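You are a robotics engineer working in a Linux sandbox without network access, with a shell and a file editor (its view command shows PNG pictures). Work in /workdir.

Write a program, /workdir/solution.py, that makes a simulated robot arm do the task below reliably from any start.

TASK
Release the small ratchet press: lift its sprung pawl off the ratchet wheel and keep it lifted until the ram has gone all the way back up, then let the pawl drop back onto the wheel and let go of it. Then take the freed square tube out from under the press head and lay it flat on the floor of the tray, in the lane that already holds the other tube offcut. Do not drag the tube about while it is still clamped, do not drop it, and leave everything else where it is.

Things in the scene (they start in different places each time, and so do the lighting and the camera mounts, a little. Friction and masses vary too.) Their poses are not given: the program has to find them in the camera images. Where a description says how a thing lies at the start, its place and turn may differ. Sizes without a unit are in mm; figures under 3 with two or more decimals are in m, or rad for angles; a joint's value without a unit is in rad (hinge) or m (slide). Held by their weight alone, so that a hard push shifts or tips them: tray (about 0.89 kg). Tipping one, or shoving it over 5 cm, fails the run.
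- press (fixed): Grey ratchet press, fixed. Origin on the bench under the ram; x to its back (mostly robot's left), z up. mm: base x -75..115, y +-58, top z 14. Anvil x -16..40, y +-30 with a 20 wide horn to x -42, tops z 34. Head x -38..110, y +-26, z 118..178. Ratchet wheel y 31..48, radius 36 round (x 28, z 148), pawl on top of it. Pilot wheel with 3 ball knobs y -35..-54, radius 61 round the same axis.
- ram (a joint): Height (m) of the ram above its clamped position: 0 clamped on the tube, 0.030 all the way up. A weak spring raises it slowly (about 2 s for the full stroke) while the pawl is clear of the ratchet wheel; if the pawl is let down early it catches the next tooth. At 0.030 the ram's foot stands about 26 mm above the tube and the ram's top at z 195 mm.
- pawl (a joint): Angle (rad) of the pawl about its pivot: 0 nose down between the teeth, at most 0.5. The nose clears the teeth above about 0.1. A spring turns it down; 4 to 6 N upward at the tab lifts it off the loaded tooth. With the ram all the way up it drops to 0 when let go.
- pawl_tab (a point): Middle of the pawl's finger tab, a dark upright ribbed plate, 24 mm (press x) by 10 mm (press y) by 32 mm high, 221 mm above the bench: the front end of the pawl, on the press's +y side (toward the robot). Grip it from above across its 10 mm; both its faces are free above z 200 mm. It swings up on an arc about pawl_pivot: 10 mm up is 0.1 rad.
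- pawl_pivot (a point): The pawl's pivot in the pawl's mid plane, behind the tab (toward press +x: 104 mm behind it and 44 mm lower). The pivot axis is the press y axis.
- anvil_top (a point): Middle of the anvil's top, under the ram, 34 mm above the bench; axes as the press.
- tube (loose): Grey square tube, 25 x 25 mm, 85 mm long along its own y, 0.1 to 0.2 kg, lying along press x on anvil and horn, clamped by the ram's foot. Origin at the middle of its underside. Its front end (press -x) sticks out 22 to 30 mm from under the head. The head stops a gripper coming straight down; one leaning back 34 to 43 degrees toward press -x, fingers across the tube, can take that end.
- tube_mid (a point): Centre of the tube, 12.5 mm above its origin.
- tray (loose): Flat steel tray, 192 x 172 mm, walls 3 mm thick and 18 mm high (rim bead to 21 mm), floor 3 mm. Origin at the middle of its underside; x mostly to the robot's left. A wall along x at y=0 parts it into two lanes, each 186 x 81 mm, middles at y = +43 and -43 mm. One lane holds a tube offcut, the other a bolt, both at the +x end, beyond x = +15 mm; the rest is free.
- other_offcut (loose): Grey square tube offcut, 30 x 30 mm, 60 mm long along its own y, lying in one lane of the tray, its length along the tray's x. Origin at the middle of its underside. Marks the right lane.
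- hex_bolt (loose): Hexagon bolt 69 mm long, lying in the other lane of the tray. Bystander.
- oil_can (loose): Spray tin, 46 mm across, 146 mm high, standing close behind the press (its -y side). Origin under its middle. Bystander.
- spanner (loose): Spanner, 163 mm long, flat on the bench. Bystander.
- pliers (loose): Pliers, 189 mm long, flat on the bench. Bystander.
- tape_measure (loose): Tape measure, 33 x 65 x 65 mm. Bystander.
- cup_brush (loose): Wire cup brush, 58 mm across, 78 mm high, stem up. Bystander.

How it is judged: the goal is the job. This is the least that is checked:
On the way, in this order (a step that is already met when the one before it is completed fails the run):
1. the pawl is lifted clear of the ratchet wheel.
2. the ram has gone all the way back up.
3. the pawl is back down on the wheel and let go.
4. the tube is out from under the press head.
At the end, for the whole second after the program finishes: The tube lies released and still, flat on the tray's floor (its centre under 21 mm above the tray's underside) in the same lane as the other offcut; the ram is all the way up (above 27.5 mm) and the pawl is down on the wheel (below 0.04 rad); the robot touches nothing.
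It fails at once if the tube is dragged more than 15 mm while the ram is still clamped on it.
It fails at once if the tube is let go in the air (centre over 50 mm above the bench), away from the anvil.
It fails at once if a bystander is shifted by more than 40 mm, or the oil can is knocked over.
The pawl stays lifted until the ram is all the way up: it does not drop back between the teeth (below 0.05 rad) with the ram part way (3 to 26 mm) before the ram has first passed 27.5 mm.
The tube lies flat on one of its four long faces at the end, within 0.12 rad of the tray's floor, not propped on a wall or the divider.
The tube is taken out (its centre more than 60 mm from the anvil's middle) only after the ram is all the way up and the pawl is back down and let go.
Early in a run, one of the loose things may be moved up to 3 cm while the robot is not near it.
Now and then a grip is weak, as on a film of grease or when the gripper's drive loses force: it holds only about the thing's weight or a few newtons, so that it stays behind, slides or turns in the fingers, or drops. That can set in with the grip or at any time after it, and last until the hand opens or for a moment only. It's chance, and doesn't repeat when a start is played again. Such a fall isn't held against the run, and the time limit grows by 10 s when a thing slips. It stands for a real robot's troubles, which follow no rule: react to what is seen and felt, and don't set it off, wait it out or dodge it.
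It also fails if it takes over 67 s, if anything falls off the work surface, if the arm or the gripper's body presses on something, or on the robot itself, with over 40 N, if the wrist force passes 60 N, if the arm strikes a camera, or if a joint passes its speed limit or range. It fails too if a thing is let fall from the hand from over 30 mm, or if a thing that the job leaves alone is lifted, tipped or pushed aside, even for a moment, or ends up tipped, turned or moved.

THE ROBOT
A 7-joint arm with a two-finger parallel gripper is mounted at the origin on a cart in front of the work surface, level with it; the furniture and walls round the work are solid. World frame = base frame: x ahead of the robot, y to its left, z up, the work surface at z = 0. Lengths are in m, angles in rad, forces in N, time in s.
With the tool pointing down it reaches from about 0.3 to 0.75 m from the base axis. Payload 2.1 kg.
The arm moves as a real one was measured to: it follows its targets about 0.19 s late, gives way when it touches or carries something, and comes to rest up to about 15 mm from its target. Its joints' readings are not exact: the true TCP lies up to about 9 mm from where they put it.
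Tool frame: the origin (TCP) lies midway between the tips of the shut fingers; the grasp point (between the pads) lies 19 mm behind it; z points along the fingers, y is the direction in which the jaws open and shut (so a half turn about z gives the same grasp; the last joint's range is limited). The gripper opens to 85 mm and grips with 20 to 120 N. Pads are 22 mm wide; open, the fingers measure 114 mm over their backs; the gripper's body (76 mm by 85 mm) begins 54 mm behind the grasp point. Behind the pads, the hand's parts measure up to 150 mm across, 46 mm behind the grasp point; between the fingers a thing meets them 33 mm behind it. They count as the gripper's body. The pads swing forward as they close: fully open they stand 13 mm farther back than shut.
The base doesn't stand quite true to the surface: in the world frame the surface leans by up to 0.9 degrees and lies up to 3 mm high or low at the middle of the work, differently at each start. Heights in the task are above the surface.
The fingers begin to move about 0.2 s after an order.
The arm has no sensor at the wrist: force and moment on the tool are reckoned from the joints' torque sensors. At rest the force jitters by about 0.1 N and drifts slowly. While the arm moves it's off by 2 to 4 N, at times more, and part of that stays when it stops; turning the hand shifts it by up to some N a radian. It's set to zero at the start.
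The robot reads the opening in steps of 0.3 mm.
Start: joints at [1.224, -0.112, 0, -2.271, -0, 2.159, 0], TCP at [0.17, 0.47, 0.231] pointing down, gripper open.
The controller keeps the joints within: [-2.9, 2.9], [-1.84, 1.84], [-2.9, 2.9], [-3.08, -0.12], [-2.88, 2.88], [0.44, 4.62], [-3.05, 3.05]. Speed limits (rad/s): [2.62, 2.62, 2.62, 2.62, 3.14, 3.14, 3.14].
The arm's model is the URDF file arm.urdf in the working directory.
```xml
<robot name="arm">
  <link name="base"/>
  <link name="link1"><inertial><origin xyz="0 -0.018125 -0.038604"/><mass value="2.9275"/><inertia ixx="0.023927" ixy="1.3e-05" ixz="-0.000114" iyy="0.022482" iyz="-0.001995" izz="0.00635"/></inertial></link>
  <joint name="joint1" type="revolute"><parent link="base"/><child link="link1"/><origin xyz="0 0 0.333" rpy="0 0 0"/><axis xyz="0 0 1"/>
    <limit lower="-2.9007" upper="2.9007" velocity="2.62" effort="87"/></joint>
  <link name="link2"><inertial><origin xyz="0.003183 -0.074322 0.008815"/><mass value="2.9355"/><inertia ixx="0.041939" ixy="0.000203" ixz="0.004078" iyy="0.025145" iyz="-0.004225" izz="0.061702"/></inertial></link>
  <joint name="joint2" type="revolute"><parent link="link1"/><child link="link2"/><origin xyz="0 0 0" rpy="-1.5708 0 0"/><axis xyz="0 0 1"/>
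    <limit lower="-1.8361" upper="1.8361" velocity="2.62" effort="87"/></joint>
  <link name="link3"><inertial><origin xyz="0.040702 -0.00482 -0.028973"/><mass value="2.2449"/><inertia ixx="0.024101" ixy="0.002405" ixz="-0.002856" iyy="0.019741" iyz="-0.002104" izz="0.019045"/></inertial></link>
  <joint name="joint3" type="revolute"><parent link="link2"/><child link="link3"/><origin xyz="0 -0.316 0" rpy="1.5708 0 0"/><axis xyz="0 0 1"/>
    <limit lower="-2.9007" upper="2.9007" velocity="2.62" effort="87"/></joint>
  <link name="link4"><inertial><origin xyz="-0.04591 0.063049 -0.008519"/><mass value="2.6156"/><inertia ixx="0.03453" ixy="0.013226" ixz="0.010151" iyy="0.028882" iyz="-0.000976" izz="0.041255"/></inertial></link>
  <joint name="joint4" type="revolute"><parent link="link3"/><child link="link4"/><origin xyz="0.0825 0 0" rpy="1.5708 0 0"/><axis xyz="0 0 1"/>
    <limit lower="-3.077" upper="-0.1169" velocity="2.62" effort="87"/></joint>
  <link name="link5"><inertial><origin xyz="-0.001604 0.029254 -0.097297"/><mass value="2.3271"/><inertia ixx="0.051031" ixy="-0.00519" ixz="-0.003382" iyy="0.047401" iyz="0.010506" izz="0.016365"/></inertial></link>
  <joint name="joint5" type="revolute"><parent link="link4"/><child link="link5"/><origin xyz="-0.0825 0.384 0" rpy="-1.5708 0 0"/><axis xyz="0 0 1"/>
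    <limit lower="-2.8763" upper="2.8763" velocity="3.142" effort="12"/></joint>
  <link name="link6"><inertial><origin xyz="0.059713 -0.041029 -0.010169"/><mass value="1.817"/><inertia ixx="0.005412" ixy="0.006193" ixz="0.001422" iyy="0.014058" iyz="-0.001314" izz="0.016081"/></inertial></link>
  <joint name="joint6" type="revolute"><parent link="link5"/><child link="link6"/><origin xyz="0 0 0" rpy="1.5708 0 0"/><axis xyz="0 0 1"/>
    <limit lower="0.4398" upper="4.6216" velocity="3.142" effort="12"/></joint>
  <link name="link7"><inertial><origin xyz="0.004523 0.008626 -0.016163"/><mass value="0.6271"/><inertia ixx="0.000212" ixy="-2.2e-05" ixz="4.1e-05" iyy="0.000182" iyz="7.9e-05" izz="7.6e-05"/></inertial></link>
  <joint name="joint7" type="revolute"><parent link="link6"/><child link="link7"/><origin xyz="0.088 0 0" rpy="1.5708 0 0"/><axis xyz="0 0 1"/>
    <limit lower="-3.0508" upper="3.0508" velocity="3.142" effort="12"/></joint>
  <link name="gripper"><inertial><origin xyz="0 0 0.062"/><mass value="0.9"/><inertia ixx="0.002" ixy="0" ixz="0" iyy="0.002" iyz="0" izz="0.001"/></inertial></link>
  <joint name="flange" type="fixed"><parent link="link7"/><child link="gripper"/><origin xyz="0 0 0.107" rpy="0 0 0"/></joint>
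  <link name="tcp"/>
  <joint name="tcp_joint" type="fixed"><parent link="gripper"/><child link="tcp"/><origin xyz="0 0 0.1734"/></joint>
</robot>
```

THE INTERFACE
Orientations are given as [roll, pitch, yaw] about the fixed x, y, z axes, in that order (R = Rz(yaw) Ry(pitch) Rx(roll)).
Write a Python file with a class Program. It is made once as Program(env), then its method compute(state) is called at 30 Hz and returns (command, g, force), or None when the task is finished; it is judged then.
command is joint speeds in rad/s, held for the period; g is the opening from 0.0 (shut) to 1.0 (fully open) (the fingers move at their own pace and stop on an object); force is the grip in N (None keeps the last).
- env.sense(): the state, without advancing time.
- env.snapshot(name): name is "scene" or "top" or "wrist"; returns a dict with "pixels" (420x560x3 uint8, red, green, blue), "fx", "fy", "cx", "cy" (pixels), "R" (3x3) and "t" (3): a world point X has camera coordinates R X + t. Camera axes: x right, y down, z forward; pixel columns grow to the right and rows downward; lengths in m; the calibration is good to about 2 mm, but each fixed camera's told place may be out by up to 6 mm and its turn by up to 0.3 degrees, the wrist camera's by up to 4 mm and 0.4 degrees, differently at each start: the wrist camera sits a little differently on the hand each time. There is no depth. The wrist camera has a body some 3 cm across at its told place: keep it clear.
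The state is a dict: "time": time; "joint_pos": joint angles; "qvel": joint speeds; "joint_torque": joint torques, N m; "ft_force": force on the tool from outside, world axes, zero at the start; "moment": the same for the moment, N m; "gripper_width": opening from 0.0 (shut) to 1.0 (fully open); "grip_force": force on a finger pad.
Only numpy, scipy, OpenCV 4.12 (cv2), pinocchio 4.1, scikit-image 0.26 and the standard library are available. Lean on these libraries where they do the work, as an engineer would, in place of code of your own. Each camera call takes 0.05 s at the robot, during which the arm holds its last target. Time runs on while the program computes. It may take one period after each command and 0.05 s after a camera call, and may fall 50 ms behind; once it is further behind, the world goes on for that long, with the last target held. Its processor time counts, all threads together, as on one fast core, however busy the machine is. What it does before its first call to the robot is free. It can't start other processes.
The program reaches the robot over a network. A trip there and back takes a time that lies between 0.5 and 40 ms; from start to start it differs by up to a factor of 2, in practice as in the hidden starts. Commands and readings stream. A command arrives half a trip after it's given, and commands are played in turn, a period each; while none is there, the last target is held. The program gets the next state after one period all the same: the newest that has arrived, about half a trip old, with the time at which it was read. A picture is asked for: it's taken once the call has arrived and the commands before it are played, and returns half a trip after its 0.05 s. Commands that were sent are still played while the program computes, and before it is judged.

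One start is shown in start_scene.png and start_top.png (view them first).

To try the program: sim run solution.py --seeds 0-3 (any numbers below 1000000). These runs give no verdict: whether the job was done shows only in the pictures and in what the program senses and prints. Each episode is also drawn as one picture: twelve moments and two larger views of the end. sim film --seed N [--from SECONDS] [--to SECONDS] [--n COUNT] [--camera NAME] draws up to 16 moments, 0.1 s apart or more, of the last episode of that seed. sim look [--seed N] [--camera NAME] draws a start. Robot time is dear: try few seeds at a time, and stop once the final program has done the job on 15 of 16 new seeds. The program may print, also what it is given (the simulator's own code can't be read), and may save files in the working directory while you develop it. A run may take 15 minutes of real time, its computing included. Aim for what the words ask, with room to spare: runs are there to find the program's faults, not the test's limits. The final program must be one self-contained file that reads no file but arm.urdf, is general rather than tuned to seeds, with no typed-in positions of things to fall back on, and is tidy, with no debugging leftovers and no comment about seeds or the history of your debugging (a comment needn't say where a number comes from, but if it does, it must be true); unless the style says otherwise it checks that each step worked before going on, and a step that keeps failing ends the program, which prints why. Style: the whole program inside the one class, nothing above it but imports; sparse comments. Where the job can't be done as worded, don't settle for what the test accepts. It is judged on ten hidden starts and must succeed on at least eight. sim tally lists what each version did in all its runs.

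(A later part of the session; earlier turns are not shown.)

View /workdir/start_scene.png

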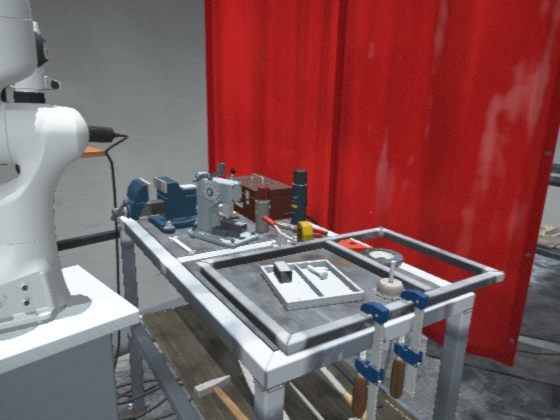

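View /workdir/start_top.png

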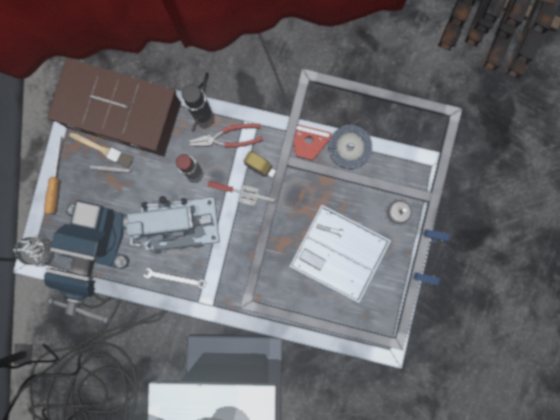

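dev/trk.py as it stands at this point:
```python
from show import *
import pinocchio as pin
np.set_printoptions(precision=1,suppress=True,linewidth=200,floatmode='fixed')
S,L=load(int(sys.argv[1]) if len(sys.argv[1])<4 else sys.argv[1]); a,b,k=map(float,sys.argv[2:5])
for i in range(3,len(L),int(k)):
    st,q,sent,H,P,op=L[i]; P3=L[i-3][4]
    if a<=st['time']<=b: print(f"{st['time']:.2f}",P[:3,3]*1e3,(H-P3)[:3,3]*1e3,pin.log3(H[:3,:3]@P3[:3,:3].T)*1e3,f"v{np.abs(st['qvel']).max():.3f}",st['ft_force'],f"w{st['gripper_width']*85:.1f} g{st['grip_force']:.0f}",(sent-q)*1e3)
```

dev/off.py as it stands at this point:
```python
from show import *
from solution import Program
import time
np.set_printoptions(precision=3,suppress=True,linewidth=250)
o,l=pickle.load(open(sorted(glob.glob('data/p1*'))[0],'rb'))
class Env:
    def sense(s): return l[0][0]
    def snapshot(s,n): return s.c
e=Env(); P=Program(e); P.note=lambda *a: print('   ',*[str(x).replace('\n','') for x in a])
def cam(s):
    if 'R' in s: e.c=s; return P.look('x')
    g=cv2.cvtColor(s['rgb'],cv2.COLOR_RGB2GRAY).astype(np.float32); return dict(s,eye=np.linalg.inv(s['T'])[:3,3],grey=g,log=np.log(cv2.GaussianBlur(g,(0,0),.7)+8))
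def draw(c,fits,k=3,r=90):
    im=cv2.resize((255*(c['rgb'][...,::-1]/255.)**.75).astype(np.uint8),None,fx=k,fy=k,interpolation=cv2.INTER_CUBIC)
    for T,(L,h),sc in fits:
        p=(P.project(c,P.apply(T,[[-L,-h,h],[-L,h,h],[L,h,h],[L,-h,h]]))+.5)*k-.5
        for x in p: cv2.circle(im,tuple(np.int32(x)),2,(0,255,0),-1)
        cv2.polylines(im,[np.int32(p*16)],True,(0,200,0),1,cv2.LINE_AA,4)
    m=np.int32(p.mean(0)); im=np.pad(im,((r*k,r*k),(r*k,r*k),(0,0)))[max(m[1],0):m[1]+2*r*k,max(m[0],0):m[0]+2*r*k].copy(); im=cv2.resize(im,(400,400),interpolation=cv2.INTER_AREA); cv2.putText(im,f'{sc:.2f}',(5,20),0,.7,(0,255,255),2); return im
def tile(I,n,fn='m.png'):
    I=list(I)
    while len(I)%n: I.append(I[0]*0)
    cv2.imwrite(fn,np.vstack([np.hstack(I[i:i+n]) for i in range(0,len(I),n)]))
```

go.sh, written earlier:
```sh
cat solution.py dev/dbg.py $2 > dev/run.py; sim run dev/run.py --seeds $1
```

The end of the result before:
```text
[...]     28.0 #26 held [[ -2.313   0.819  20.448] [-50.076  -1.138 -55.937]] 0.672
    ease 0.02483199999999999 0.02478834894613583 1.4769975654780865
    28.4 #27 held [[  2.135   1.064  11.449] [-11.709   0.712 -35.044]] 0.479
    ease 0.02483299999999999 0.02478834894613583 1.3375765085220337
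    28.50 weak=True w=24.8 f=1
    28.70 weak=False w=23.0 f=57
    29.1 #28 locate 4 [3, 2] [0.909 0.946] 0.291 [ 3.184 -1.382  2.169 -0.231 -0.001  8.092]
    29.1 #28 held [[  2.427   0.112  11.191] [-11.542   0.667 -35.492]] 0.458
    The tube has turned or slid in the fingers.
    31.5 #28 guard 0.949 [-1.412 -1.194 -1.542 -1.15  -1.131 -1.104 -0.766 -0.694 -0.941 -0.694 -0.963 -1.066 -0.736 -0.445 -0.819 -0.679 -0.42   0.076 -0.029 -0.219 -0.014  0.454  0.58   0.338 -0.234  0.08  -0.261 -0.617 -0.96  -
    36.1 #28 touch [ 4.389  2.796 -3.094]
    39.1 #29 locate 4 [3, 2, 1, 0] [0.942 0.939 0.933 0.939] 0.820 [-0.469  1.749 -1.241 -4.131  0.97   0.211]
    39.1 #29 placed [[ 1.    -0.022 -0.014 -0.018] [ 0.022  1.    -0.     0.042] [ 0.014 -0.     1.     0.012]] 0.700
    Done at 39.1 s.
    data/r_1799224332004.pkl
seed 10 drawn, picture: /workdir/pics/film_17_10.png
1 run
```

```bash
cd /workdir; sim film --seed 9 --from 29.5 --to 35.5 --n 12 --camera wrist; python3 dev/trk.py -2 29.5 35.2 4 | cut -c1-100; echo; python3 dev/trk.py -1 30.5 36.5 4 | cut -c1-100; cat > dev/t9.py <<'E'
from off import *
P.note=lambda *a:None
I=[]
for k in sys.argv[1:]:
    S,L=load(int(k)); W=[s for s in S if s['name']=='wrist' and s['H'][1,3]<-.2]
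    for s in (W[0],W[-2],W[-1]):
        c=cam(s); P.tray=W[-1]['tray']; ok=P.see_tray(c,.02,.02,2)
        G=P.grid(np.arange(.11,-.11,-.0005),np.arange(.1,-.1,-.0005),[.033])[:,:,0]; I.append(P.shade(c,P.tray,G,c['rgb'][...,::-1].copy()))
tile(I,3,'m2.png')
E
python3 dev/t9.py -2 -1; ls -t pics | head -1
```

View /workdir/m2.png

```text
picture: /workdir/pics/part_0_9.png
29.50 [ 504.3 -376.3  108.4] [ 1.0 -3.0  0.5] [-6.1 -2.8  2.2] v0.092 [-4.4 -0.4 -2.5] w22.7 g80 [ -
29.63 [ 504.3 -376.0  108.4] [ 0.5 -1.7  0.5] [-3.4 -1.9  1.0] v0.048 [-3.5 -1.6 -1.9] w22.7 g80 [ -
29.77 [ 504.3 -376.0  107.7] [ 0.2 -0.6  0.2] [-1.1 -0.8  1.1] v0.014 [-3.7 -1.1 -2.1] w22.7 g80 [ -
29.90 [ 504.3 -376.0  104.9] [ 0.0 -0.2  1.1] [-0.1 -0.2  1.0] v0.016 [-3.8 -1.3 -2.0] w22.7 g80 [  
30.03 [ 504.3 -376.0   99.8] [-0.6  0.5  2.6] [1.4 0.5 1.4] v0.054 [-3.5 -0.7 -2.1] w22.7 g80 [  1.6
30.17 [ 504.3 -376.0   92.9] [-0.6  0.6  3.6] [ 0.4 -0.2  0.9] v0.072 [-3.8 -0.7 -1.4] w22.7 g80 [  
30.30 [ 504.3 -376.0   85.2] [-0.4  0.4  3.3] [-0.2 -0.0  0.5] v0.094 [-3.5  0.1 -1.6] w22.7 g80 [  
30.43 [ 504.3 -376.0   77.9] [-0.3  0.2  2.5] [-0.6 -0.1  0.4] v0.085 [-4.1 -0.0 -1.9] w22.7 g80 [  
30.57 [ 504.3 -376.0   72.3] [-0.3 -0.1  2.5] [-1.2 -0.7 -0.0] v0.066 [-3.5 -0.6 -2.6] w22.7 g80 [  
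30.70 [ 504.3 -376.0   72.3] [ 0.1 -0.0  3.4] [-0.2 -2.0 -0.9] v0.028 [-4.9 -0.4  2.8] w22.7 g80 [ -
30.83 [ 504.3 -376.0   72.3] [0.5 0.1 2.6] [-0.1 -2.9 -1.0] v0.002 [-4.5 -0.1  0.9] w22.7 g80 [ -2.0
30.97 [ 504.3 -376.0   72.3] [0.5 0.1 2.6] [-0.1 -2.9 -1.0] v0.001 [-4.3 -0.0  1.3] w22.7 g80 [ -1.8
31.10 [ 504.3 -376.1   67.8] [0.5 0.1 6.7] [ 0.0 -2.7 -1.0] v0.037 [-5.2  0.1  4.7] w22.7 g80 [ -2.0
31.23 [ 504.3 -376.5   67.9] [0.4 0.2 6.2] [ 2.5 -2.6  1.4] v0.011 [-4.6 -1.2  8.3] w22.7 g81 [ -1.1
31.37 [ 504.3 -377.4   68.0] [0.4 0.7 6.1] [ 3.4 -2.6  1.4] v0.002 [-4.8 -1.3  8.8] w22.7 g81 [ -5.2
31.50 [ 504.3 -379.0   68.3] [0.5 1.4 5.7] [ 5.2 -2.7  1.3] v0.022 [-5.7 -0.6 10.1] w22.7 g81 [ -8.9
31.63 [ 504.4 -381.5   68.7] [0.3 2.1 4.9] [ 8.1 -3.3 -0.1] v0.028 [-5.5  0.8 11.4] w22.7 g81 [ -8.5
31.77 [ 504.4 -384.9   69.0] [0.5 3.8 4.1] [12.2 -3.6 -1.5] v0.033 [-6.8  2.3 12.6] w22.7 g81 [-10.5
31.90 [ 504.4 -389.2   69.3] [1.3 5.5 3.6] [15.0 -4.1 -3.1] v0.106 [-5.4  3.6 12.7] w22.7 g81 [-12.5
32.03 [ 504.4 -394.3   69.2] [2.5 5.1 3.5] [11.3 -5.7 -2.4] v0.165 [-3.8  4.4 12.8] w22.7 g81 [-14.9
32.17 [ 504.5 -400.1   68.6] [2.6 4.0 4.1] [ 7.8 -5.7 -0.8] v0.210 [-3.1  4.3 12.1] w22.7 g81 [-14.7
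32.30 [ 504.5 -406.5   67.4] [2.0 3.2 4.9] [ 7.3 -5.2  0.2] v0.225 [-3.0  4.4 13.2] w22.7 g81 [-14.5
32.43 [ 504.5 -413.1   65.5] [1.5 3.0 6.3] [ 7.2 -4.5  0.3] v0.245 [-3.3  4.3 15.4] w22.7 g81 [-14.1
32.57 [ 504.6 -419.8   62.8] [1.2 4.0 8.3] [10.2 -3.8  1.1] v0.279 [-3.5  5.1 17.8] w22.7 g81 [-11.0
32.70 [ 504.6 -426.3   59.4] [ 1.2  4.6 10.7] [12.2 -4.5  1.4] v0.297 [-5.1  5.8 21.8] w22.7 g81 [-1
32.83 [ 504.7 -432.3   55.4] [ 1.9  3.6 13.8] [ 8.4 -7.1 -0.5] v0.333 [-3.9  4.6 21.7] w22.7 g82 [ -
32.97 [ 504.7 -425.4   50.8] [ 1.7 -0.4 15.1] [ 3.1 -8.9  0.8] v0.373 [-4.9  4.1 21.4] w22.7 g84 [ 1
33.10 [ 504.6 -419.0   45.9] [ 11.6 -20.2  20.7] [-45.0 -35.2   2.8] v0.451 [-3.4 -0.9 14.9] w22.7 g
33.23 [ 504.6 -414.7   41.2] [  7.1 -16.6  23.6] [-30.2 -23.3  -5.9] v0.783 [ 0.3 -8.9 35.9] w22.7 g
33.37 [ 504.6 -415.6   42.3] [ 0.5 -6.0 26.3] [  7.0 -11.6 -13.1] v0.414 [-0.5 -5.8 34.6] w22.7 g87 
33.50 [ 504.6 -415.6   42.3] [-2.4  1.7 19.6] [13.8 -4.3 -4.8] v0.078 [-2.2 -8.6 36.7] w22.7 g90 [ 2
33.63 [ 504.6 -415.5   42.0] [-4.7  3.9 10.4] [15.9  4.0  5.2] v0.105 [-2.6 -5.7 27.0] w22.7 g92 [ 2
33.77 [ 504.6 -415.3   40.3] [-5.4  5.4  4.0] [17.5  9.2  8.4] v0.042 [-3.6 -5.1 23.6] w22.7 g93 [ 2
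33.90 [ 504.7 -414.8   36.8] [-5.6  5.5  4.6] [18.6 10.3  8.5] v0.002 [-3.3 -5.4 24.9] w22.7 g93 [ 2
34.03 [ 504.7 -414.0   31.9] [-5.3  4.9  6.4] [18.4 10.5  7.7] v0.088 [-5.3 -5.3 22.6] w22.7 g93 [ 2
34.17 [ 504.7 -413.2   26.4] [-4.9  4.7  2.8] [18.1  9.3  9.7] v0.108 [-3.4 -6.1 20.4] w22.7 g95 [ 2
34.30 [ 504.7 -412.5   21.5] [-4.8  5.5 -0.7] [18.7 10.9  9.6] v0.105 [-2.0 -5.7 18.9] w22.7 g95 [ 1
34.43 [ 504.7 -412.0   18.0] [-5.6  6.6 -1.6] [19.5 14.1  6.9] v0.043 [-3.6 -2.9 17.1] w22.7 g95 [ 1
34.57 [ 504.7 -411.7   16.3] [-5.7  6.6 -1.3] [20.3 14.6  7.1] v0.054 [-2.5 -2.6 13.8] w22.7 g95 [ 1
34.70 [ 504.7 -411.7   16.0] [-5.6  6.4 -2.0] [19.8 12.8  9.2] v0.014 [-3.0 -3.8 18.6] w22.7 g96 [ 1
34.83 [ 504.7 -411.7   16.0] [-5.6  6.5 -2.0] [20.0 12.9  9.3] v0.002 [-3.1 -4.0 19.7] w22.7 g96 [ 1
34.97 [ 504.7 -411.7   16.0] [-5.6  6.5 -2.0] [20.0 12.9  9.3] v0.001 [-2.7 -3.8 19.5] w22.7 g96 [ 1
35.10 [ 504.7 -411.7   16.0] [-5.1  5.5 -5.3] [13.3 12.9  7.2] v0.321 [-4.2 -0.8  3.4] w29.7 g1 [  0

30.62 [ 459.6 -323.9  103.7] [-0.3  0.0  0.8] [-0.1 -0.4  2.1] v0.033 [ 2.1 -0.1 -1.0] w22.5 g79 [-1
30.75 [ 459.6 -323.9   98.4] [-0.9  0.7  1.5] [3.2 2.8 1.6] v0.052 [ 1.8  0.2 -0.8] w22.5 g79 [-14.1
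30.88 [ 459.6 -323.9   91.9] [-0.8  0.4  1.7] [ 2.3  3.8 -1.0] v0.076 [ 2.2  0.3 -0.0] w22.5 g79 [-1
31.02 [ 459.6 -323.9   85.2] [-0.4 -0.1  1.9] [ 1.2  1.6 -1.5] v0.087 [1.7 0.4 0.6] w22.5 g79 [-10.2
31.15 [ 459.6 -323.9   79.5] [-0.2 -0.1  1.8] [ 1.8  0.2 -1.4] v0.083 [ 2.0  0.6 -0.3] w22.5 g79 [ -
31.28 [ 459.6 -323.9   75.6] [-0.1 -0.0  1.6] [ 2.2 -0.3 -1.4] v0.057 [1.8 0.3 2.2] w22.5 g79 [ -5.7
31.42 [ 459.6 -323.9   73.7] [ 0.4 -0.3  4.8] [ 1.5 -1.5 -0.7] v0.006 [1.7 0.7 2.1] w22.5 g79 [ -5.5
31.55 [ 459.6 -323.9   74.4] [ 0.5 -0.1  6.0] [ 1.9 -1.6 -0.2] v0.003 [ 1.3 -0.4  5.3] w22.5 g79 [ -
31.68 [ 459.6 -323.9   74.4] [ 0.4 -0.0  5.1] [ 1.9 -1.6 -0.1] v0.005 [ 1.4 -0.6  5.6] w22.5 g79 [ -
31.82 [ 459.6 -323.9   73.4] [0.3 0.1 4.7] [ 2.4 -1.8  0.3] v0.008 [ 1.9 -1.1  8.2] w22.5 g79 [ -1.3
31.95 [ 459.6 -324.1   73.3] [0.3 0.2 5.1] [ 3.2 -2.0  0.7] v0.015 [2.2 0.1 8.3] w22.5 g79 [  0.1  2
32.08 [ 459.6 -324.9   73.3] [0.3 0.6 5.0] [ 6.1 -1.9  0.8] v0.002 [ 2.4 -1.1 11.3] w22.5 g79 [  3.8
32.22 [ 459.6 -326.4   73.1] [0.5 1.2 4.9] [12.3 -2.5  0.1] v0.020 [ 1.2 -1.5 12.6] w22.5 g80 [  7.1
32.35 [ 459.5 -328.9   72.8] [0.6 2.1 4.6] [21.0 -3.0 -1.3] v0.078 [ 0.2 -0.2 13.8] w22.5 g79 [ 11.4
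32.48 [ 459.4 -332.4   72.2] [0.5 3.5 4.3] [27.4 -2.6 -2.9] v0.139 [ 0.2  1.5 14.4] w22.5 g79 [ 11.1
32.62 [ 459.3 -336.7   71.2] [0.7 7.0 4.8] [33.0 -0.4  1.1] v0.166 [ 0.1  3.4 15.5] w22.5 g79 [  6.9
32.75 [ 459.2 -341.8   69.7] [ 1.1 10.1  6.0] [38.1  0.3  5.7] v0.203 [ 1.2  4.3 17.4] w22.5 g79 [  
32.88 [ 459.0 -347.6   67.6] [0.9 9.3 7.6] [36.2 -0.9  6.0] v0.300 [ 1.3  3.6 18.9] w22.5 g80 [ 10.5
33.02 [ 458.9 -353.6   64.8] [0.2 6.7 6.7] [28.1 -0.8  4.9] v0.280 [ 3.2  3.3 18.6] w22.5 g83 [ 10.5
33.15 [ 458.7 -359.6   61.3] [-0.3  5.9  6.1] [26.1 -0.0  5.2] v0.269 [ 2.5  1.4 17.8] w22.5 g86 [ 1
33.28 [ 458.6 -364.1   57.1] [-0.8  5.1  5.4] [23.3  0.8  5.4] v0.270 [ 2.5  1.6 17.9] w22.5 g88 [  
33.42 [ 458.7 -356.1   52.3] [-1.0 -0.1  4.7] [18.5  1.0  5.2] v0.360 [ 0.2 -3.7 21.8] w22.5 g90 [  
33.55 [ 458.8 -350.2   47.2] [-1.3 -6.2 10.0] [ 6.8 -1.8  5.3] v0.408 [ 2.2 -5.5 24.3] w22.5 g91 [ 2
33.68 [ 458.9 -346.3   42.3] [-2.2 -5.2 12.8] [ 8.0 -2.2  2.5] v0.359 [ 2.1 -4.8 25.2] w22.5 g92 [ 1
33.82 [ 458.9 -344.0   37.7] [-3.5  0.4  6.3] [13.5  4.4  3.9] v0.280 [ 2.8 -3.6 19.0] w22.5 g94 [ 1
33.95 [ 458.9 -343.0   33.7] [-4.7  5.2  0.3] [17.8  8.2  8.4] v0.159 [ 3.5 -1.5 15.2] w22.5 g95 [ 1
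34.08 [ 458.9 -342.7   30.4] [-4.5  5.6  1.7] [20.0  8.7  8.3] v0.003 [ 1.7 -2.9 21.4] w22.5 g96 [ 1
34.22 [ 458.9 -342.8   28.0] [-4.4  5.5  4.7] [22.6  8.5  8.4] v0.007 [ 0.5 -3.6 22.2] w22.5 g96 [ 1
34.35 [ 458.9 -343.1   26.4] [-3.2  4.8  2.4] [17.7  7.7  6.6] v0.128 [ 1.2 -2.6 18.2] w22.5 g96 [  
34.48 [ 458.8 -343.2   25.5] [-2.5  5.1 -0.8] [14.8  8.4  5.7] v0.015 [ 2.0 -4.3 18.0] w22.5 g97 [  
34.62 [ 458.8 -343.3   25.2] [-2.4  5.3 -0.0] [15.0  8.3  5.7] v0.001 [ 1.2 -2.5 17.5] w22.5 g97 [  
34.75 [ 458.8 -343.3   25.2] [-2.4  5.3  0.2] [15.0  8.3  5.8] v0.001 [ 1.2 -2.8 17.4] w22.5 g97 [ -
34.88 [ 458.8 -343.3   25.2] [-2.4  5.3  0.2] [15.0  8.0  6.0] v0.001 [ 1.1 -2.1 17.1] w22.5 g97 [ -
35.02 [ 458.8 -343.3   25.1] [-2.4  5.3  0.3] [14.9  8.0  6.0] v0.001 [ 1.2 -1.9 16.8] w22.5 g97 [ -
35.15 [ 458.8 -343.3   24.8] [-2.4  5.3  0.4] [14.9  8.0  6.0] v0.001 [ 1.0 -1.8 17.0] w22.5 g97 [ -
35.28 [ 458.8 -343.4   23.9] [-2.3  5.4  0.8] [14.9  7.6  6.5] v0.012 [ 1.1 -1.8 17.0] w22.5 g97 [ -
35.42 [ 458.8 -343.6   22.6] [-2.3  5.5  1.8] [15.0  6.9  7.4] v0.001 [ 1.5 -1.6 16.8] w22.5 g97 [ -
35.55 [ 458.8 -343.7   21.1] [-2.4  5.6  3.0] [15.0  7.0  7.3] v0.005 [ 1.6 -2.1 17.8] w22.5 g97 [ -
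35.68 [ 458.8 -343.9   19.6] [-2.3  5.5  4.2] [14.6  6.7  7.2] v0.043 [ 2.7 -0.7 16.6] w22.5 g96 [ -
35.82 [ 458.8 -344.0   18.5] [-2.5  4.8  2.0] [11.9  5.2  7.3] v0.056 [ 1.5 -2.2 16.5] w22.5 g97 [  
35.95 [ 458.8 -344.0   17.9] [-2.7  4.4  1.0] [11.1  5.5  6.0] v0.006 [ 1.5 -0.2 18.1] w22.5 g97 [  
36.08 [ 458.8 -344.0   17.8] [-2.6  4.4  1.6] [11.0  5.4  6.1] v0.001 [ 1.0 -0.5 17.7] w22.5 g97 [  
36.22 [ 458.8 -344.0   17.8] [-2.6  4.4  1.6] [11.1  5.4  6.1] v0.003 [ 1.0 -0.7 18.0] w22.5 g97 [  
36.35 [ 458.8 -344.0   17.8] [-2.6  4.5  1.6] [11.0  5.4  6.1] v0.003 [ 1.1 -0.7 18.1] w22.5 g97 [  
36.48 [ 458.8 -344.0   17.8] [-2.4  4.3  1.3] [10.2  5.1  5.8] v0.196 [1.3 2.4 4.1] w25.1 g4 [  1.2 
part_0_9.png
```

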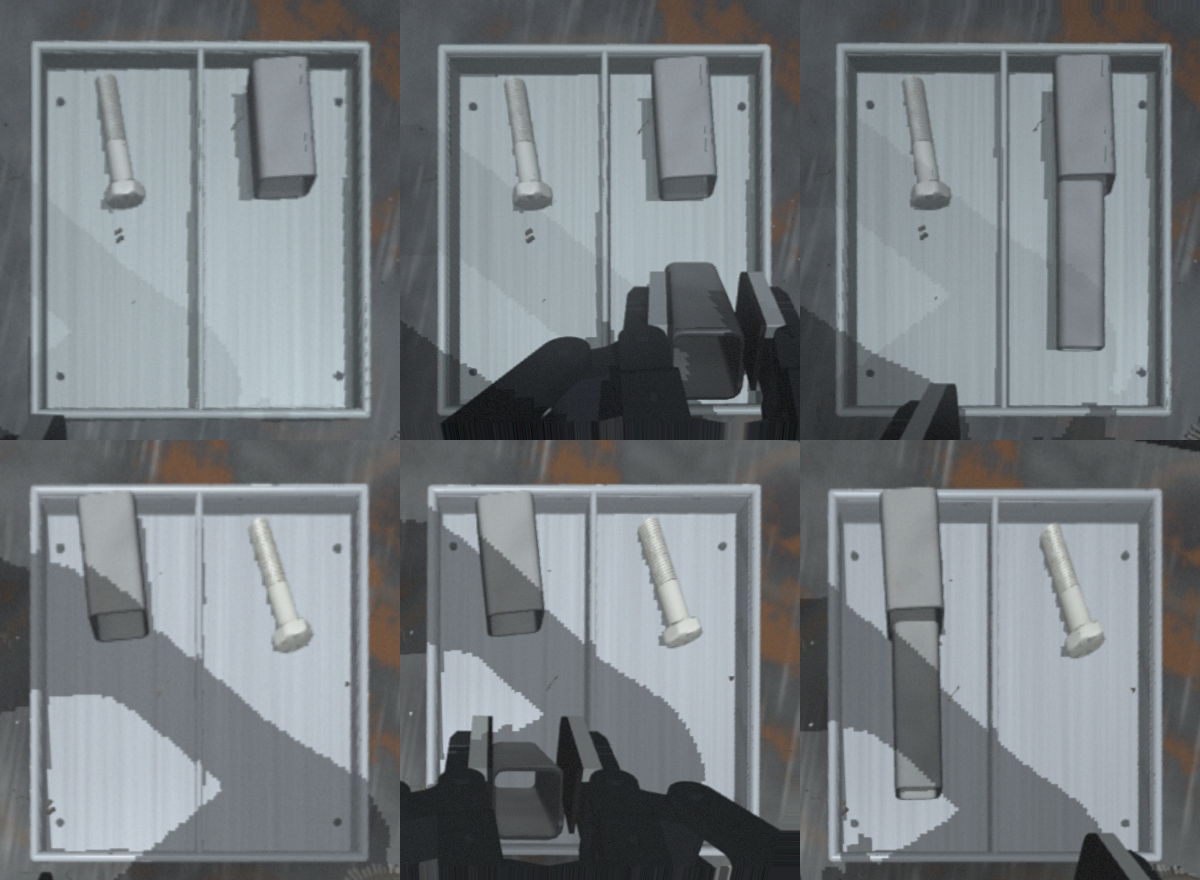

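```bash
cd /workdir && cat -n solution.py | sed -n 1,430p
```

```bash
cd /workdir && cat -n solution.py | sed -n 431,900p
```

```bash
cd /workdir && cat dev/go.sh dev/dbg.py dev/e1.py dev/e2.py dev/ed.py dev/show.py dev/t9.py; ls data | tail -5; sim tally
```

```text
     1	import itertools
     2	
     3	import cv2
     4	import numpy as np
     5	import pinocchio as pin
     6	from scipy.optimize import least_squares
     7	from scipy.spatial.transform import Rotation
     8	
     9	
    10	class Program:
    11	    """Frees the tube from the ratchet press and lays it in the tray.
    12	
    13	    The steps are generators that yield one planned joint vector per period. Poses are 4x4 matrices.
    14	    A tube's frame here has its origin at its centre and x along its length.
    15	    """
    16	
    17	    DT = 1 / 30
    18	    SPEED = 0.8 * np.array([2.62] * 4 + [3.14] * 3)
    19	    LOW = np.array([-2.9, -1.84, -2.9, -3.08, -2.88, 0.44, -3.05]) + 0.08
    20	    HIGH = np.array([2.9, 1.84, 2.9, -0.12, 2.88, 4.62, 3.05]) - 0.08
    21	    # The arm's own spring, damper (joints, then flange shift and turn) and friction, fitted to its logged motion.
    22	    SPRING = np.array([33, 28, 40, 27, 39, 24, 10] + [400] * 3 + [14] * 3)
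    23	    DAMPER = np.array([3.8, 6.8, 4.5, 6.2, 4, 2, 1.25] + [37] * 3 + [1.9] * 3)
    24	    FRICTION = np.array([0.7, 1.25, 0.55, 1.0, 1.4, 0.66, 0.41])
    25	
    26	    STROKE, AJAR = 0.085, 0.042
    27	    PAD_MIDDLE = np.array([0, 0, -0.007])
    28	    # Each open pad's light side in the wrist picture when the camera is at its told place.
    29	    PADS = ([(165, 284), (180.5, 284), (155, 344), (155.5, 358), (152, 358), (142, 348), (134, 345)],
    30	            [(454.5, 283), (469.5, 283), (530.5, 344), (526.5, 347), (522.5, 356.5), (508, 356.5), (509.5, 343)])
    31	
    32	    # Screw sockets on the press's base and dots on the tray's floor, in their own frames.
    33	    SOCKETS = np.array([[x, y, 0.0215] for x in (-0.0622, 0.1022) for y in (-0.045, 0.045)])
    34	    DOTS = np.array([[x, y, 0.003] for x in (-0.075, 0.075) for y in (-0.076, 0.076)])
    35	    TAB = np.array([-0.012, 0.037, 0.221])
    36	    PIVOT = TAB + [0.104, 0, -0.044]
    37	    # Angle of the pilot wheel's top knob with the ram clamped, and the wheel's turn over the ram's stroke.
    38	    WHEEL_CLAMPED, WHEEL_TRAVEL = 1.727, 1.915
    39	    TUBE, OFFCUT = (0.0425, 0.0125), (0.030, 0.015)  # half length, half width
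    40	
    41	    TAB_LEAN, TUBE_LEAN = 0.25, np.radians(37)
    42	    PAWL_LIFT = 0.27
    43	    HOVER = 0.105
    44	
    45	    def __init__(self, env):
    46	        cv2.setNumThreads(1)
    47	        self.env = env
    48	        self.model = pin.buildModelFromUrdf("arm.urdf")
    49	        self.data = self.model.createData()
    50	        self.tcp, self.flange = self.model.getFrameId("tcp"), self.model.getFrameId("gripper")
    51	        self.random = np.random.default_rng(0)
    52	        self.state = env.sense()
    53	        self.home = np.array(self.state["joint_pos"])
    54	        self.sent, self.plan, self.trim = self.home, [self.home] * 5, np.zeros(7)
    55	        self.touching = False
    56	        self.opening, self.force = self.STROKE, 40.0
    57	        self.mount = np.zeros(3)
    58	        self.turned, self.put_back = 0.0, 0
    59	        self.held = self.last_seen = None
    60	        self.steps = self.job()
    61	
    62	    def compute(self, state):
    63	        self.state = state
    64	        if self.held is not None and self.has_tube():
    65	            self.last_seen = (self.here() @ self.held)[:3, 3]
    66	        try:
    67	            return self.servo(next(self.steps)), self.opening / self.STROKE, self.force
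    68	        except StopIteration:
    69	            print(f"Done at {state['time']:.1f} s.")
    70	        except RuntimeError as why:
    71	            print(f"Stopped at {state['time']:.1f} s: {why}.")
    72	        return None
    73	
    74	    # ---- the job
    75	
    76	    def job(self):
    77	        self.backdrop = self.look("top")
    78	        self.press, self.tray = self.spot_press(self.backdrop), self.spot_tray(self.backdrop)
    79	        if self.press is None or self.tray is None:
    80	            raise RuntimeError("the press or the tray is not to be seen from above")
    81	        if not any(self.calibrate_mount(self.look()) for _ in range(3)):
    82	            raise RuntimeError("the wrist camera does not see the pads")
    83	        yield from self.release_press()
    84	        yield from self.survey_tray()
    85	        tube = None
    86	        for _ in range(5):
    87	            if tube is None:
    88	                tube = yield from self.find_tube()
    89	            if not self.in_lane(tube):
    90	                tube = (yield from self.place()) if (yield from self.pick(tube)) else None
    91	                yield from self.back_off()
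    92	            if tube is not None and self.in_lane(tube):
    93	                return
    94	        raise RuntimeError("the tube is not in its lane after five tries")
    95	
    96	    def release_press(self):
    97	        yield from self.swing(self.press @ self.hand((-0.095, 0, 0.28), 0.45), arch=0.08)
    98	        yield from self.see_press(0.03, 0.025, 4)
    99	        self.opening = self.AJAR
   100	        tip = self.TAB + [0.003, 0, -0.011]
   101	        yield from self.line(self.press @ self.hand(tip, self.TAB_LEAN, back=0.055), 1.2)
   102	        before = self.pawl_looks((yield from self.see_press(0.012, 0.012, 3)), 0.0)
   103	        above = self.fk(self.plan[-1])
   104	        for _ in range(5):
   105	            yield from self.line(self.press @ self.hand(tip, self.TAB_LEAN), 1.0)
   106	            yield from self.settle()
   107	            yield from self.grip(60)
   108	            seated = 0.006 < self.width() < 0.013 and self.firm() and (yield from self.work_pawl())
   109	            yield from self.let_go()
   110	            yield from self.line(above, 0.9)
   111	            yield from self.settle()
   112	            cam = self.look()
   113	            ram_up = self.wheel_turn(cam) > self.WHEEL_TRAVEL - 0.1
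   114	            pawl = max(np.arange(-0.1, 0.3, 0.01), key=lambda angle: before @ self.pawl_looks(cam, angle))
   115	            self.note("pawl", pawl, self.turned, before @ self.pawl_looks(cam, pawl), seated)
   116	            if ram_up and (seated or pawl < 0.04):
   117	                return
   118	            print("The pawl is not down." if ram_up else "The ram is not all the way up.")
   119	        raise RuntimeError("the ram is not up with the pawl down after five tries")
   120	
   121	    def work_pawl(self):
   122	        """Hold the pawl up until the pilot wheel stands still. Returns whether it was then led right back down."""
   123	        pivot = self.press @ self.pose(self.PIVOT)
   124	        grasp = np.linalg.inv(pivot) @ self.fk(self.plan[-1])
   125	        arc = lambda angle: pivot @ self.pose(turn=(0, angle, 0)) @ grasp
   126	        yield from self.follow(lambda u: arc(self.PAWL_LIFT * u), 1.0)
   127	        turns = []
   128	        while len(turns) < 3 or (np.ptp(turns[-3:]) > 0.025 and len(turns) < 20):
   129	            yield from self.wait(0.2)
   130	            turns.append(self.wheel_turn(self.look()))
   131	        self.note("turns", np.array(turns), self.state["grip_force"])
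   132	        if turns[-1] < self.WHEEL_TRAVEL - 0.25:
   133	            return False
   134	        blocked = yield from self.follow(lambda u: arc(self.PAWL_LIFT * (1 - u)), 1.3, guard=7.0)
   135	        yield from self.wait(0.15)
   136	        return not blocked and self.firm()
   137	
   138	    def see_press(self, reach, tilt, least):
   139	        for _ in range(3):
   140	            yield from self.settle(0.002)
   141	            cam = self.look()
   142	            found = self.locate(cam, self.press, self.press_marks(cam), reach, tilt, least)
   143	            if found is not None:
   144	                self.press = found
   145	                return cam
   146	            reach *= 1.3
   147	            yield from self.line(self.fk(self.plan[-1]) @ self.pose((-0.008, 0.005, -0.008)), 0.5)
   148	        raise RuntimeError("the wrist camera does not find the press")
   149	
   150	    def survey_tray(self):
   151	        top = self.look("top")
   152	        rough = self.spot_tray(top)
   153	        if rough is None or np.linalg.norm((rough - self.tray)[:3, 3]) > 0.05:
   154	            top, rough = self.backdrop, self.tray
   155	        self.tray, self.top_tray, self.brush = rough, rough, self.spot_brush(top, rough)
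   156	        self.opening = self.STROKE
   157	        for aside in (0, -0.03, 0.03):
   158	            yield from self.swing(self.view(self.tray, (-0.02, aside, 0), 0.22), 0.03 * (aside == 0))
   159	            yield from self.settle(0.003)
   160	            cam = self.look()
   161	            if not self.see_tray(cam, 0.045, 0.02, 3):
   162	                continue
   163	            fits = [self.fit_offcut(cam, lane, 0.016 + abs(aside) / 2) for lane in (-0.043, 0.043)]
   164	            (_, other), (self.offcut, score) = sorted(fits, key=lambda fit: fit[1])
   165	            self.note("offcut", self.offcut[:3, 3], score, other, "brush", self.brush)
   166	            if score > 0.45 and score > other + 0.1:
   167	                self.lane = 0.043 * np.sign(self.offcut[1, 3])
   168	                return
   169	        raise RuntimeError("the wrist camera does not find the tray with the offcut in it")
   170	
   171	    def view(self, frame, target, back):
   172	        """A pose to look at the target from, leaning as near to the tube's grasp as the arm's reach allows."""
   173	        views = [frame @ self.hand(target, lean, back) for lean in np.linspace(self.TUBE_LEAN, 0, 8)]
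   174	        return next((T for T in views if self.reach(T, bend=0.95) is not None), views[-1])
   175	
   176	    def see_tray(self, cam, reach, tilt, least):
   177	        found = self.locate(cam, self.tray, [("dot", p) for p in self.DOTS], reach, tilt, least)
   178	        if found is not None:
   179	            self.tray = found
   180	        return found is not None
   181	
   182	    def fit_offcut(self, cam, lane, reach):
   183	        guess = self.tray @ self.pose((0.05, lane, 0.018))
   184	        offcut, score = self.fit_tube([cam], guess, (reach, reach, 0, 0, 0, 0.25), self.OFFCUT)
   185	        return np.linalg.inv(self.tray) @ offcut, score
   186	
   187	    def find_tube(self):
   188	        for _ in range(2):
   189	            tube = None
   190	            if self.last_seen is None or self.near_anvil(self.last_seen):
   191	                tube = yield from self.find_on_anvil()
   192	            if tube is None and self.last_seen is not None:
   193	                tube = yield from self.find_fallen()
   194	            if tube is not None:
   195	                return tube
   196	        raise RuntimeError("the tube is not to be found")
   197	
   198	    def near_anvil(self, point):
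   199	        x, y, z = self.apply(np.linalg.inv(self.press), point)
   200	        return x > -0.065 and abs(y) < 0.025 and z > 0.038
   201	
   202	    def find_on_anvil(self):
   203	        self.opening = self.STROKE
   204	        tip = (-0.042, 0, 0.048)
   205	        yield from self.swing(self.press @ self.hand(tip, self.TUBE_LEAN, back=0.14))
   206	        yield from self.see_press(0.016, 0.012, 2)
   207	        yield from self.line(self.press @ self.hand(tip, self.TUBE_LEAN, back=0.07), 0.9)
   208	        cam = yield from self.see_press(0.007, 0.006, 2)
   209	        tube, score = self.fit_tube([cam], self.press @ self.pose((-0.027, 0, 0.0465)), (0.016, 0.012, 0, 0, 0, 0.2),
   210	                                    self.TUBE, seen=0.3)
   211	        self.note("anvil", (np.linalg.inv(self.press) @ tube)[:3], score)
   212	        return tube if score > 0.5 else None
   213	
   214	    def find_fallen(self):
   215	        """Compare the bench from above with how it was at the start, then look closely at what has changed."""
   216	        yield from self.rise(0.17)
   217	        self.opening = self.STROKE
   218	        yield from self.swing(self.fk(self.home), arch=0.1, pace=1.15)
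   219	        yield from self.wait(0.15)
   220	        for guess in self.spot_changes(self.look("top")):
   221	            tube = yield from self.inspect(np.linalg.inv(self.top_tray) @ guess)
   222	            if tube is not None:
   223	                return tube
   224	        return None
   225	
   226	    def inspect(self, guess):
   227	        """A fallen tube's pose from two views side by side; guess is in the tray's frame."""
   228	        for _, grasp in self.grasps(self.tray @ guess):
   229	            views = [grasp @ self.pose((0, aside, -0.14)) for aside in (-0.04, 0.04)]
   230	            if any(self.reach(view) is None for view in views):
   231	                continue
   232	            cams = []
   233	            for view in views:
   234	                yield from self.swing(view, 0.12 * (self.here()[1, 3] > self.press[1, 3] + 0.1), pace=1.1)
   235	                yield from self.settle(0.003)
   236	                cams.append(self.look())
   237	            for cam in cams:
   238	                if self.see_tray(cam, 0.02, 0.02, 3):
   239	                    offcut, score = self.fit_offcut(cam, self.lane, 0.02)
   240	                    self.offcut = offcut if score > 0.5 else self.offcut
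   241	                    break
   242	            tube, score = self.fit_tube(cams, self.tray @ guess @ self.pose((0, 0, 0.008)), (0.02, 0.02, 0.018, 0, 0.45, 0.25),
   243	                                        self.TUBE, doubt=(0, 0, 0, 0, 0.05, 0))
   244	            self.note("inspect", (np.linalg.inv(self.tray) @ tube)[:3], score)
   245	            return tube if score > 0.42 else None
   246	        return None
   247	
   248	    def grasps(self, tube):
   249	        """Tube frames with reachable hand poses clear of the press: over the middle first, then over an end."""
   250	        shell = np.r_[self.grid([-0.042, 0, 0.042], [-0.07, -0.035, 0, 0.035, 0.07], [-0.07, -0.1]).reshape(-1, 3),
   251	                      self.grid([-0.042, 0.042], [-0.042, 0, 0.042], [-0.14, -0.18, -0.22]).reshape(-1, 3),
   252	                      self.grid([-0.011, 0.011], [-0.03, 0.03], [0, -0.035]).reshape(-1, 3), [[-0.088, 0.013, -0.143]]]
   253	        ends = sorted((tube, tube @ self.pose(turn=(0, 0, np.pi))), key=lambda T: -T[:3, 0] @ self.tray[:3, 0])
   254	        for grasp in (self.hand((0.002, 0, -0.004), 0.15), self.end_grasp()):
   255	            for end in ends:
   256	                points = self.apply(np.linalg.inv(self.press) @ end @ grasp, shell)
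   257	                in_press = (points > [-0.042, -0.06, 0.03]) & (points < [0.12, 0.056, 0.24])
   258	                if not in_press.all(1).any() and self.reach(end @ grasp) is not None:
   259	                    yield end, end @ grasp
   260	
   261	    def end_grasp(self, depth=0.022):
   262	        return self.hand((depth - self.TUBE[0], 0, 0.0015), self.TUBE_LEAN)
   263	
   264	    def pick(self, tube):
   265	        on_anvil = self.near_anvil(tube[:3, 3])
   266	        self.last_seen = tube[:3, 3]
   267	        self.opening = self.AJAR + 0.004
   268	        if on_anvil:
   269	            front = (np.linalg.inv(self.press) @ tube)[0, 3] - self.TUBE[0]
   270	            grasp = tube @ self.end_grasp(min(0.024, -0.041 - front))
   271	            yield from self.wait(0.3)
   272	        else:
   273	            tube, grasp = next(self.grasps(tube), (None, None))
   274	            if grasp is None:
   275	                raise RuntimeError("the tube lies where the hand cannot take it")
   276	            yield from self.swing(grasp @ self.pose((0, 0, -0.05)))
   277	            yield from self.wait(0.2)
   278	        yield from self.line(grasp, 1.3, guard=10.0)
   279	        yield from self.settle(limit=0.6)
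   280	        yield from self.grip(80)
   281	        self.held = np.linalg.inv(self.here()) @ tube
   282	        self.held[1, 3] = 0
   283	        if not (self.has_tube() and self.firm()):
   284	            print("No firm grip on the tube.")
   285	            return False
   286	        self.touching = False
   287	        if on_anvil:
   288	            return (yield from self.draw_out())
   289	        yield from self.rise(self.HOVER)
   290	        return self.has_tube()
   291	
   292	    def draw_out(self):
   293	        """Lift the tube and ease it out, checking that it comes along while the anvil can still take it back."""
   294	        start, lying = self.fk(self.plan[-1]), self.last_seen
   295	        at = lambda *shift: self.pose(self.press[:3, :3] @ shift) @ start
   296	        for out, seen in ((0.01, 0.3), (0.038, 1.0)):
   297	            yield from self.line(at(-out, 0, 0.012), 0.75)
   298	            yield from self.settle(0.002, 0.3)
   299	            held, slipped = self.see_held(self.look(), 0.35, seen)
   300	            if not (self.has_tube() and self.firm()) or (held is not None and slipped and self.put_back < 2):
   301	                self.put_back += 1
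   302	                print("The tube does not come along.")
   303	                if self.has_tube():
   304	                    yield from self.line(at(0, 0, 0.001), 0.9, guard=6.0)
   305	                    yield from self.wait(0.2)
   306	                self.last_seen = lying
   307	                return False
   308	        # Upward and toward the robot, away from the things on the bench.
   309	        yield from self.follow(lambda u: at(-0.038 - 0.045 * u, 0.02 * u, 0.012 + 0.045 * u ** 1.3), 1.0)
   310	        return True
   311	
   312	    def see_held(self, cam, pitch, seen=1.0):
   313	        """The tube's pose in the hand (None if it is not made out), and whether it has slid or drooped."""
   314	        hand = self.here()
   315	        pads = self.apply(np.linalg.inv(self.held), self.PAD_MIDDLE)
   316	        tube, score = self.fit_tube([cam], hand @ self.held, (0.014, 0.003, 0.014, 0, pitch, 0.03), self.TUBE, seen,
   317	                                    about=pads, least_pitch=-0.05, doubt=(3, 0, 7, 0, 0.08, 0))
   318	        held = np.linalg.inv(hand) @ tube
   319	        ends = np.array([[-1, 0, 0], [seen, 0, 0]]) * self.TUBE[0]
   320	        shift = self.apply(np.linalg.inv(self.held) @ held, ends) - ends
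   321	        self.note("held", shift * 1e3, score)
   322	        return held if score > 0.55 else None, np.abs(shift[:, 0]).max() > 0.006 or (seen == 1 and shift[1, 2] < -0.007)
   323	
   324	    def berth(self):
   325	        """The tube's pose in the tray's frame that keeps it and the hand clearest of walls, offcut and cup brush."""
   326	        floor, hand = self.pose((0, 0, 0.003 + self.TUBE[1])), np.linalg.inv(self.held)
   327	        yaws = [yaw for yaw in np.arange(-0.4, 0.41, 0.05)
   328	                if self.reach(self.tray @ floor @ self.pose((-0.03, self.lane, 0), (0, 0, yaw)) @ hand, 0.9) is not None]
   329	        if not yaws:
   330	            raise RuntimeError("the offcut's lane is out of reach")
   331	        rows = self.grid(np.arange(-0.05, 0, 0.002), self.lane + np.arange(-0.026, 0.027, 0.002), yaws).reshape(-1, 3)
   332	        places, tip = self.planar(rows), hand[0, 3]
   333	        fingers = self.grid([tip - 0.02, tip + 0.01], [-0.028, 0.028], [0]).reshape(-1, 3)
   334	        room = self.room(self.apply(places, np.r_[self.footprint(), fingers]))
   335	        merit = np.minimum(room, 0.01) + 0.1 * np.minimum(room, 0.005) + 0.03 * rows[:, 0] - 0.004 * np.abs(rows[:, 2])
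   336	        if self.brush is not None:
   337	            stem = self.apply(np.linalg.inv(places), [self.brush])[:, 0] - [tip, 0, 0]
   338	            knuckles = self.outside(stem + [0.05, 0, 0], 0.035, 0.072)
   339	            body = self.outside(stem + [0.06, 0, 0], 0.055, 0.045)
   340	            merit += 0.5 * np.minimum(np.minimum(knuckles, body), 0.016)
   341	        best = np.where(room > 0.002, merit, -1).argmax()
   342	        self.note("berth", rows[best], room[best], self.brush is not None and min(knuckles[best], body[best]))
   343	        if room[best] <= 0.002:
   344	            raise RuntimeError("the offcut leaves no room in its lane")
   345	        return floor @ places[best]
   346	
   347	    def place(self):
   348	        """Lay the held tube in its lane. Returns where it is then seen, or None."""
   349	        berth = self.berth()
   350	        up = lambda height, T: self.pose(height * self.tray[:3, 2]) @ T
   351	        yield from self.swing(up(self.HOVER - 0.017, self.tray @ berth @ np.linalg.inv(self.held)), arch=0.025)
   352	        yield from self.settle(0.002, 0.5)
   353	        cam = self.look()
   354	        self.see_tray(cam, 0.012, 0.005, 2)
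   355	        goal = self.tray @ berth
   356	        down = goal @ np.linalg.inv(self.held)
   357	        by_end = np.linalg.inv(self.held)[0, 3] < -0.01
   358	        held, slipped = self.see_held(cam, 1.15) if by_end else (self.held, False)
   359	        if not self.has_tube():
   360	            print("The tube has dropped.")
   361	            return None
   362	        if held is None or slipped:
   363	            print("The tube has turned or slid in the fingers.")
   364	            down = yield from self.lay_down(goal, down, held)
   365	        else:
   366	            yield from self.line(up(0.009, down), 1.3, guard=8.0)
   367	            yield from self.wait(0.2)
   368	        self.touching = True
   369	        yield from self.line(up(-0.005, down), 1.2, guard=4.0)
   370	        self.note("touch", (np.linalg.inv(goal) @ self.here() @ self.held)[:3, 3] * 1e3)
   371	        yield from self.wait(0.1)
   372	        self.held = None
   373	        yield from self.let_go()
   374	        yield from self.line(up(0.06, down), 0.8)
   375	        yield from self.line(self.view(goal, (0, 0, 0), 0.125), 0.9)
   376	        self.opening = self.STROKE
   377	        yield from self.wait(0.6)
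   378	        cam = self.look()
   379	        self.see_tray(cam, 0.012, 0.005, 2)
   380	        tube, score = self.fit_tube([cam], self.tray @ berth, (0.025, 0.02, 0.008, 0, 0.25, 0.3), self.TUBE)
   381	        self.note("placed", (np.linalg.inv(self.tray) @ tube)[:3], score)
   382	        return tube if score > 0.5 else None
   383	
   384	    def lay_down(self, goal, down, held):
   385	        """Set the drooping end on the floor and lower the other round it, the tube turning in a light grip.
   386	
   387	        A tube that the camera does not make out hangs from the fingers: leaning the hand further takes it off upright.
   388	        Returns the hand's pose with the tube flat.
   389	        """
   390	        length, half = self.TUBE
   391	        pads = self.apply(np.linalg.inv(self.held if held is None else held), self.PAD_MIDDLE) * [1, 0, 1]
   392	        hand = np.linalg.inv(goal) @ down
   393	        if held is None:
   394	            leans = (a for a in (0.35, 0.2, 0.1) if self.reach(goal @ self.pose((0.02, 0, 0.05), (0, -a, 0)) @ hand, 0.8) is not None)
   395	            lean = next(leans, 0.0)
   396	            droop, room = np.pi / 2 - lean, 0.045
   397	        else:
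   398	            droop = max(np.arctan2(-(hand @ held)[2, 0], (hand @ held)[0, 0]), 0.01)
   399	            lean, room = 0.0, 2 * half * np.sin(droop)
   400	        hand[:3, 3] = 0
   401	        foot = np.array([length, 0, -half])
   402	
   403	        def arc(u):
   404	            angle = droop * (1 - u)
   405	            back = room * min(1, angle / min(droop, 0.6)) ** 2
   406	            at = self.apply(self.pose(foot - [back, 0, 0], (0, angle, 0)), pads - foot)
   407	            return goal @ self.pose(at, (0, -lean * (1 - u) ** 2, 0)) @ hand @ self.pose(-self.PAD_MIDDLE)
   408	
   409	        above = arc(0)
   410	        above[2, 3] = max(self.here()[2, 3], above[2, 3] + 0.02)
   411	        yield from self.line(above, 1.1)
   412	        yield from self.line(arc(0), 1.3, guard=4.0)
   413	        self.force = 20
   414	        yield from self.wait(0.3)
   415	        yield from self.follow(lambda u: arc(0.97 * u), 1.0 + 1.6 * droop, guard=25.0)
   416	        yield from self.wait(0.2)
   417	        return arc(1)
   418	
   419	    def in_lane(self, tube):
   420	        """Whether the tube lies low and level, within the lane's walls and beside the offcut."""
   421	        T = np.linalg.inv(self.tray) @ tube
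   422	        return T[2, 3] < 0.021 and T[2, 2] > np.cos(0.15) and self.room(self.apply(T, self.footprint())) > -0.004
   423	
   424	    def footprint(self):
   425	        length, half = self.TUBE
   426	        corners = self.grid([-length, length], [-half, half], [0]).reshape(-1, 3)
   427	        return np.r_[corners, self.outline(-length, length, half, 0, 5)[0]]
   428	
   429	    def room(self, points):
   430	        """Least distance in plan from points in the tray's frame to the lane's walls and the offcut."""
```

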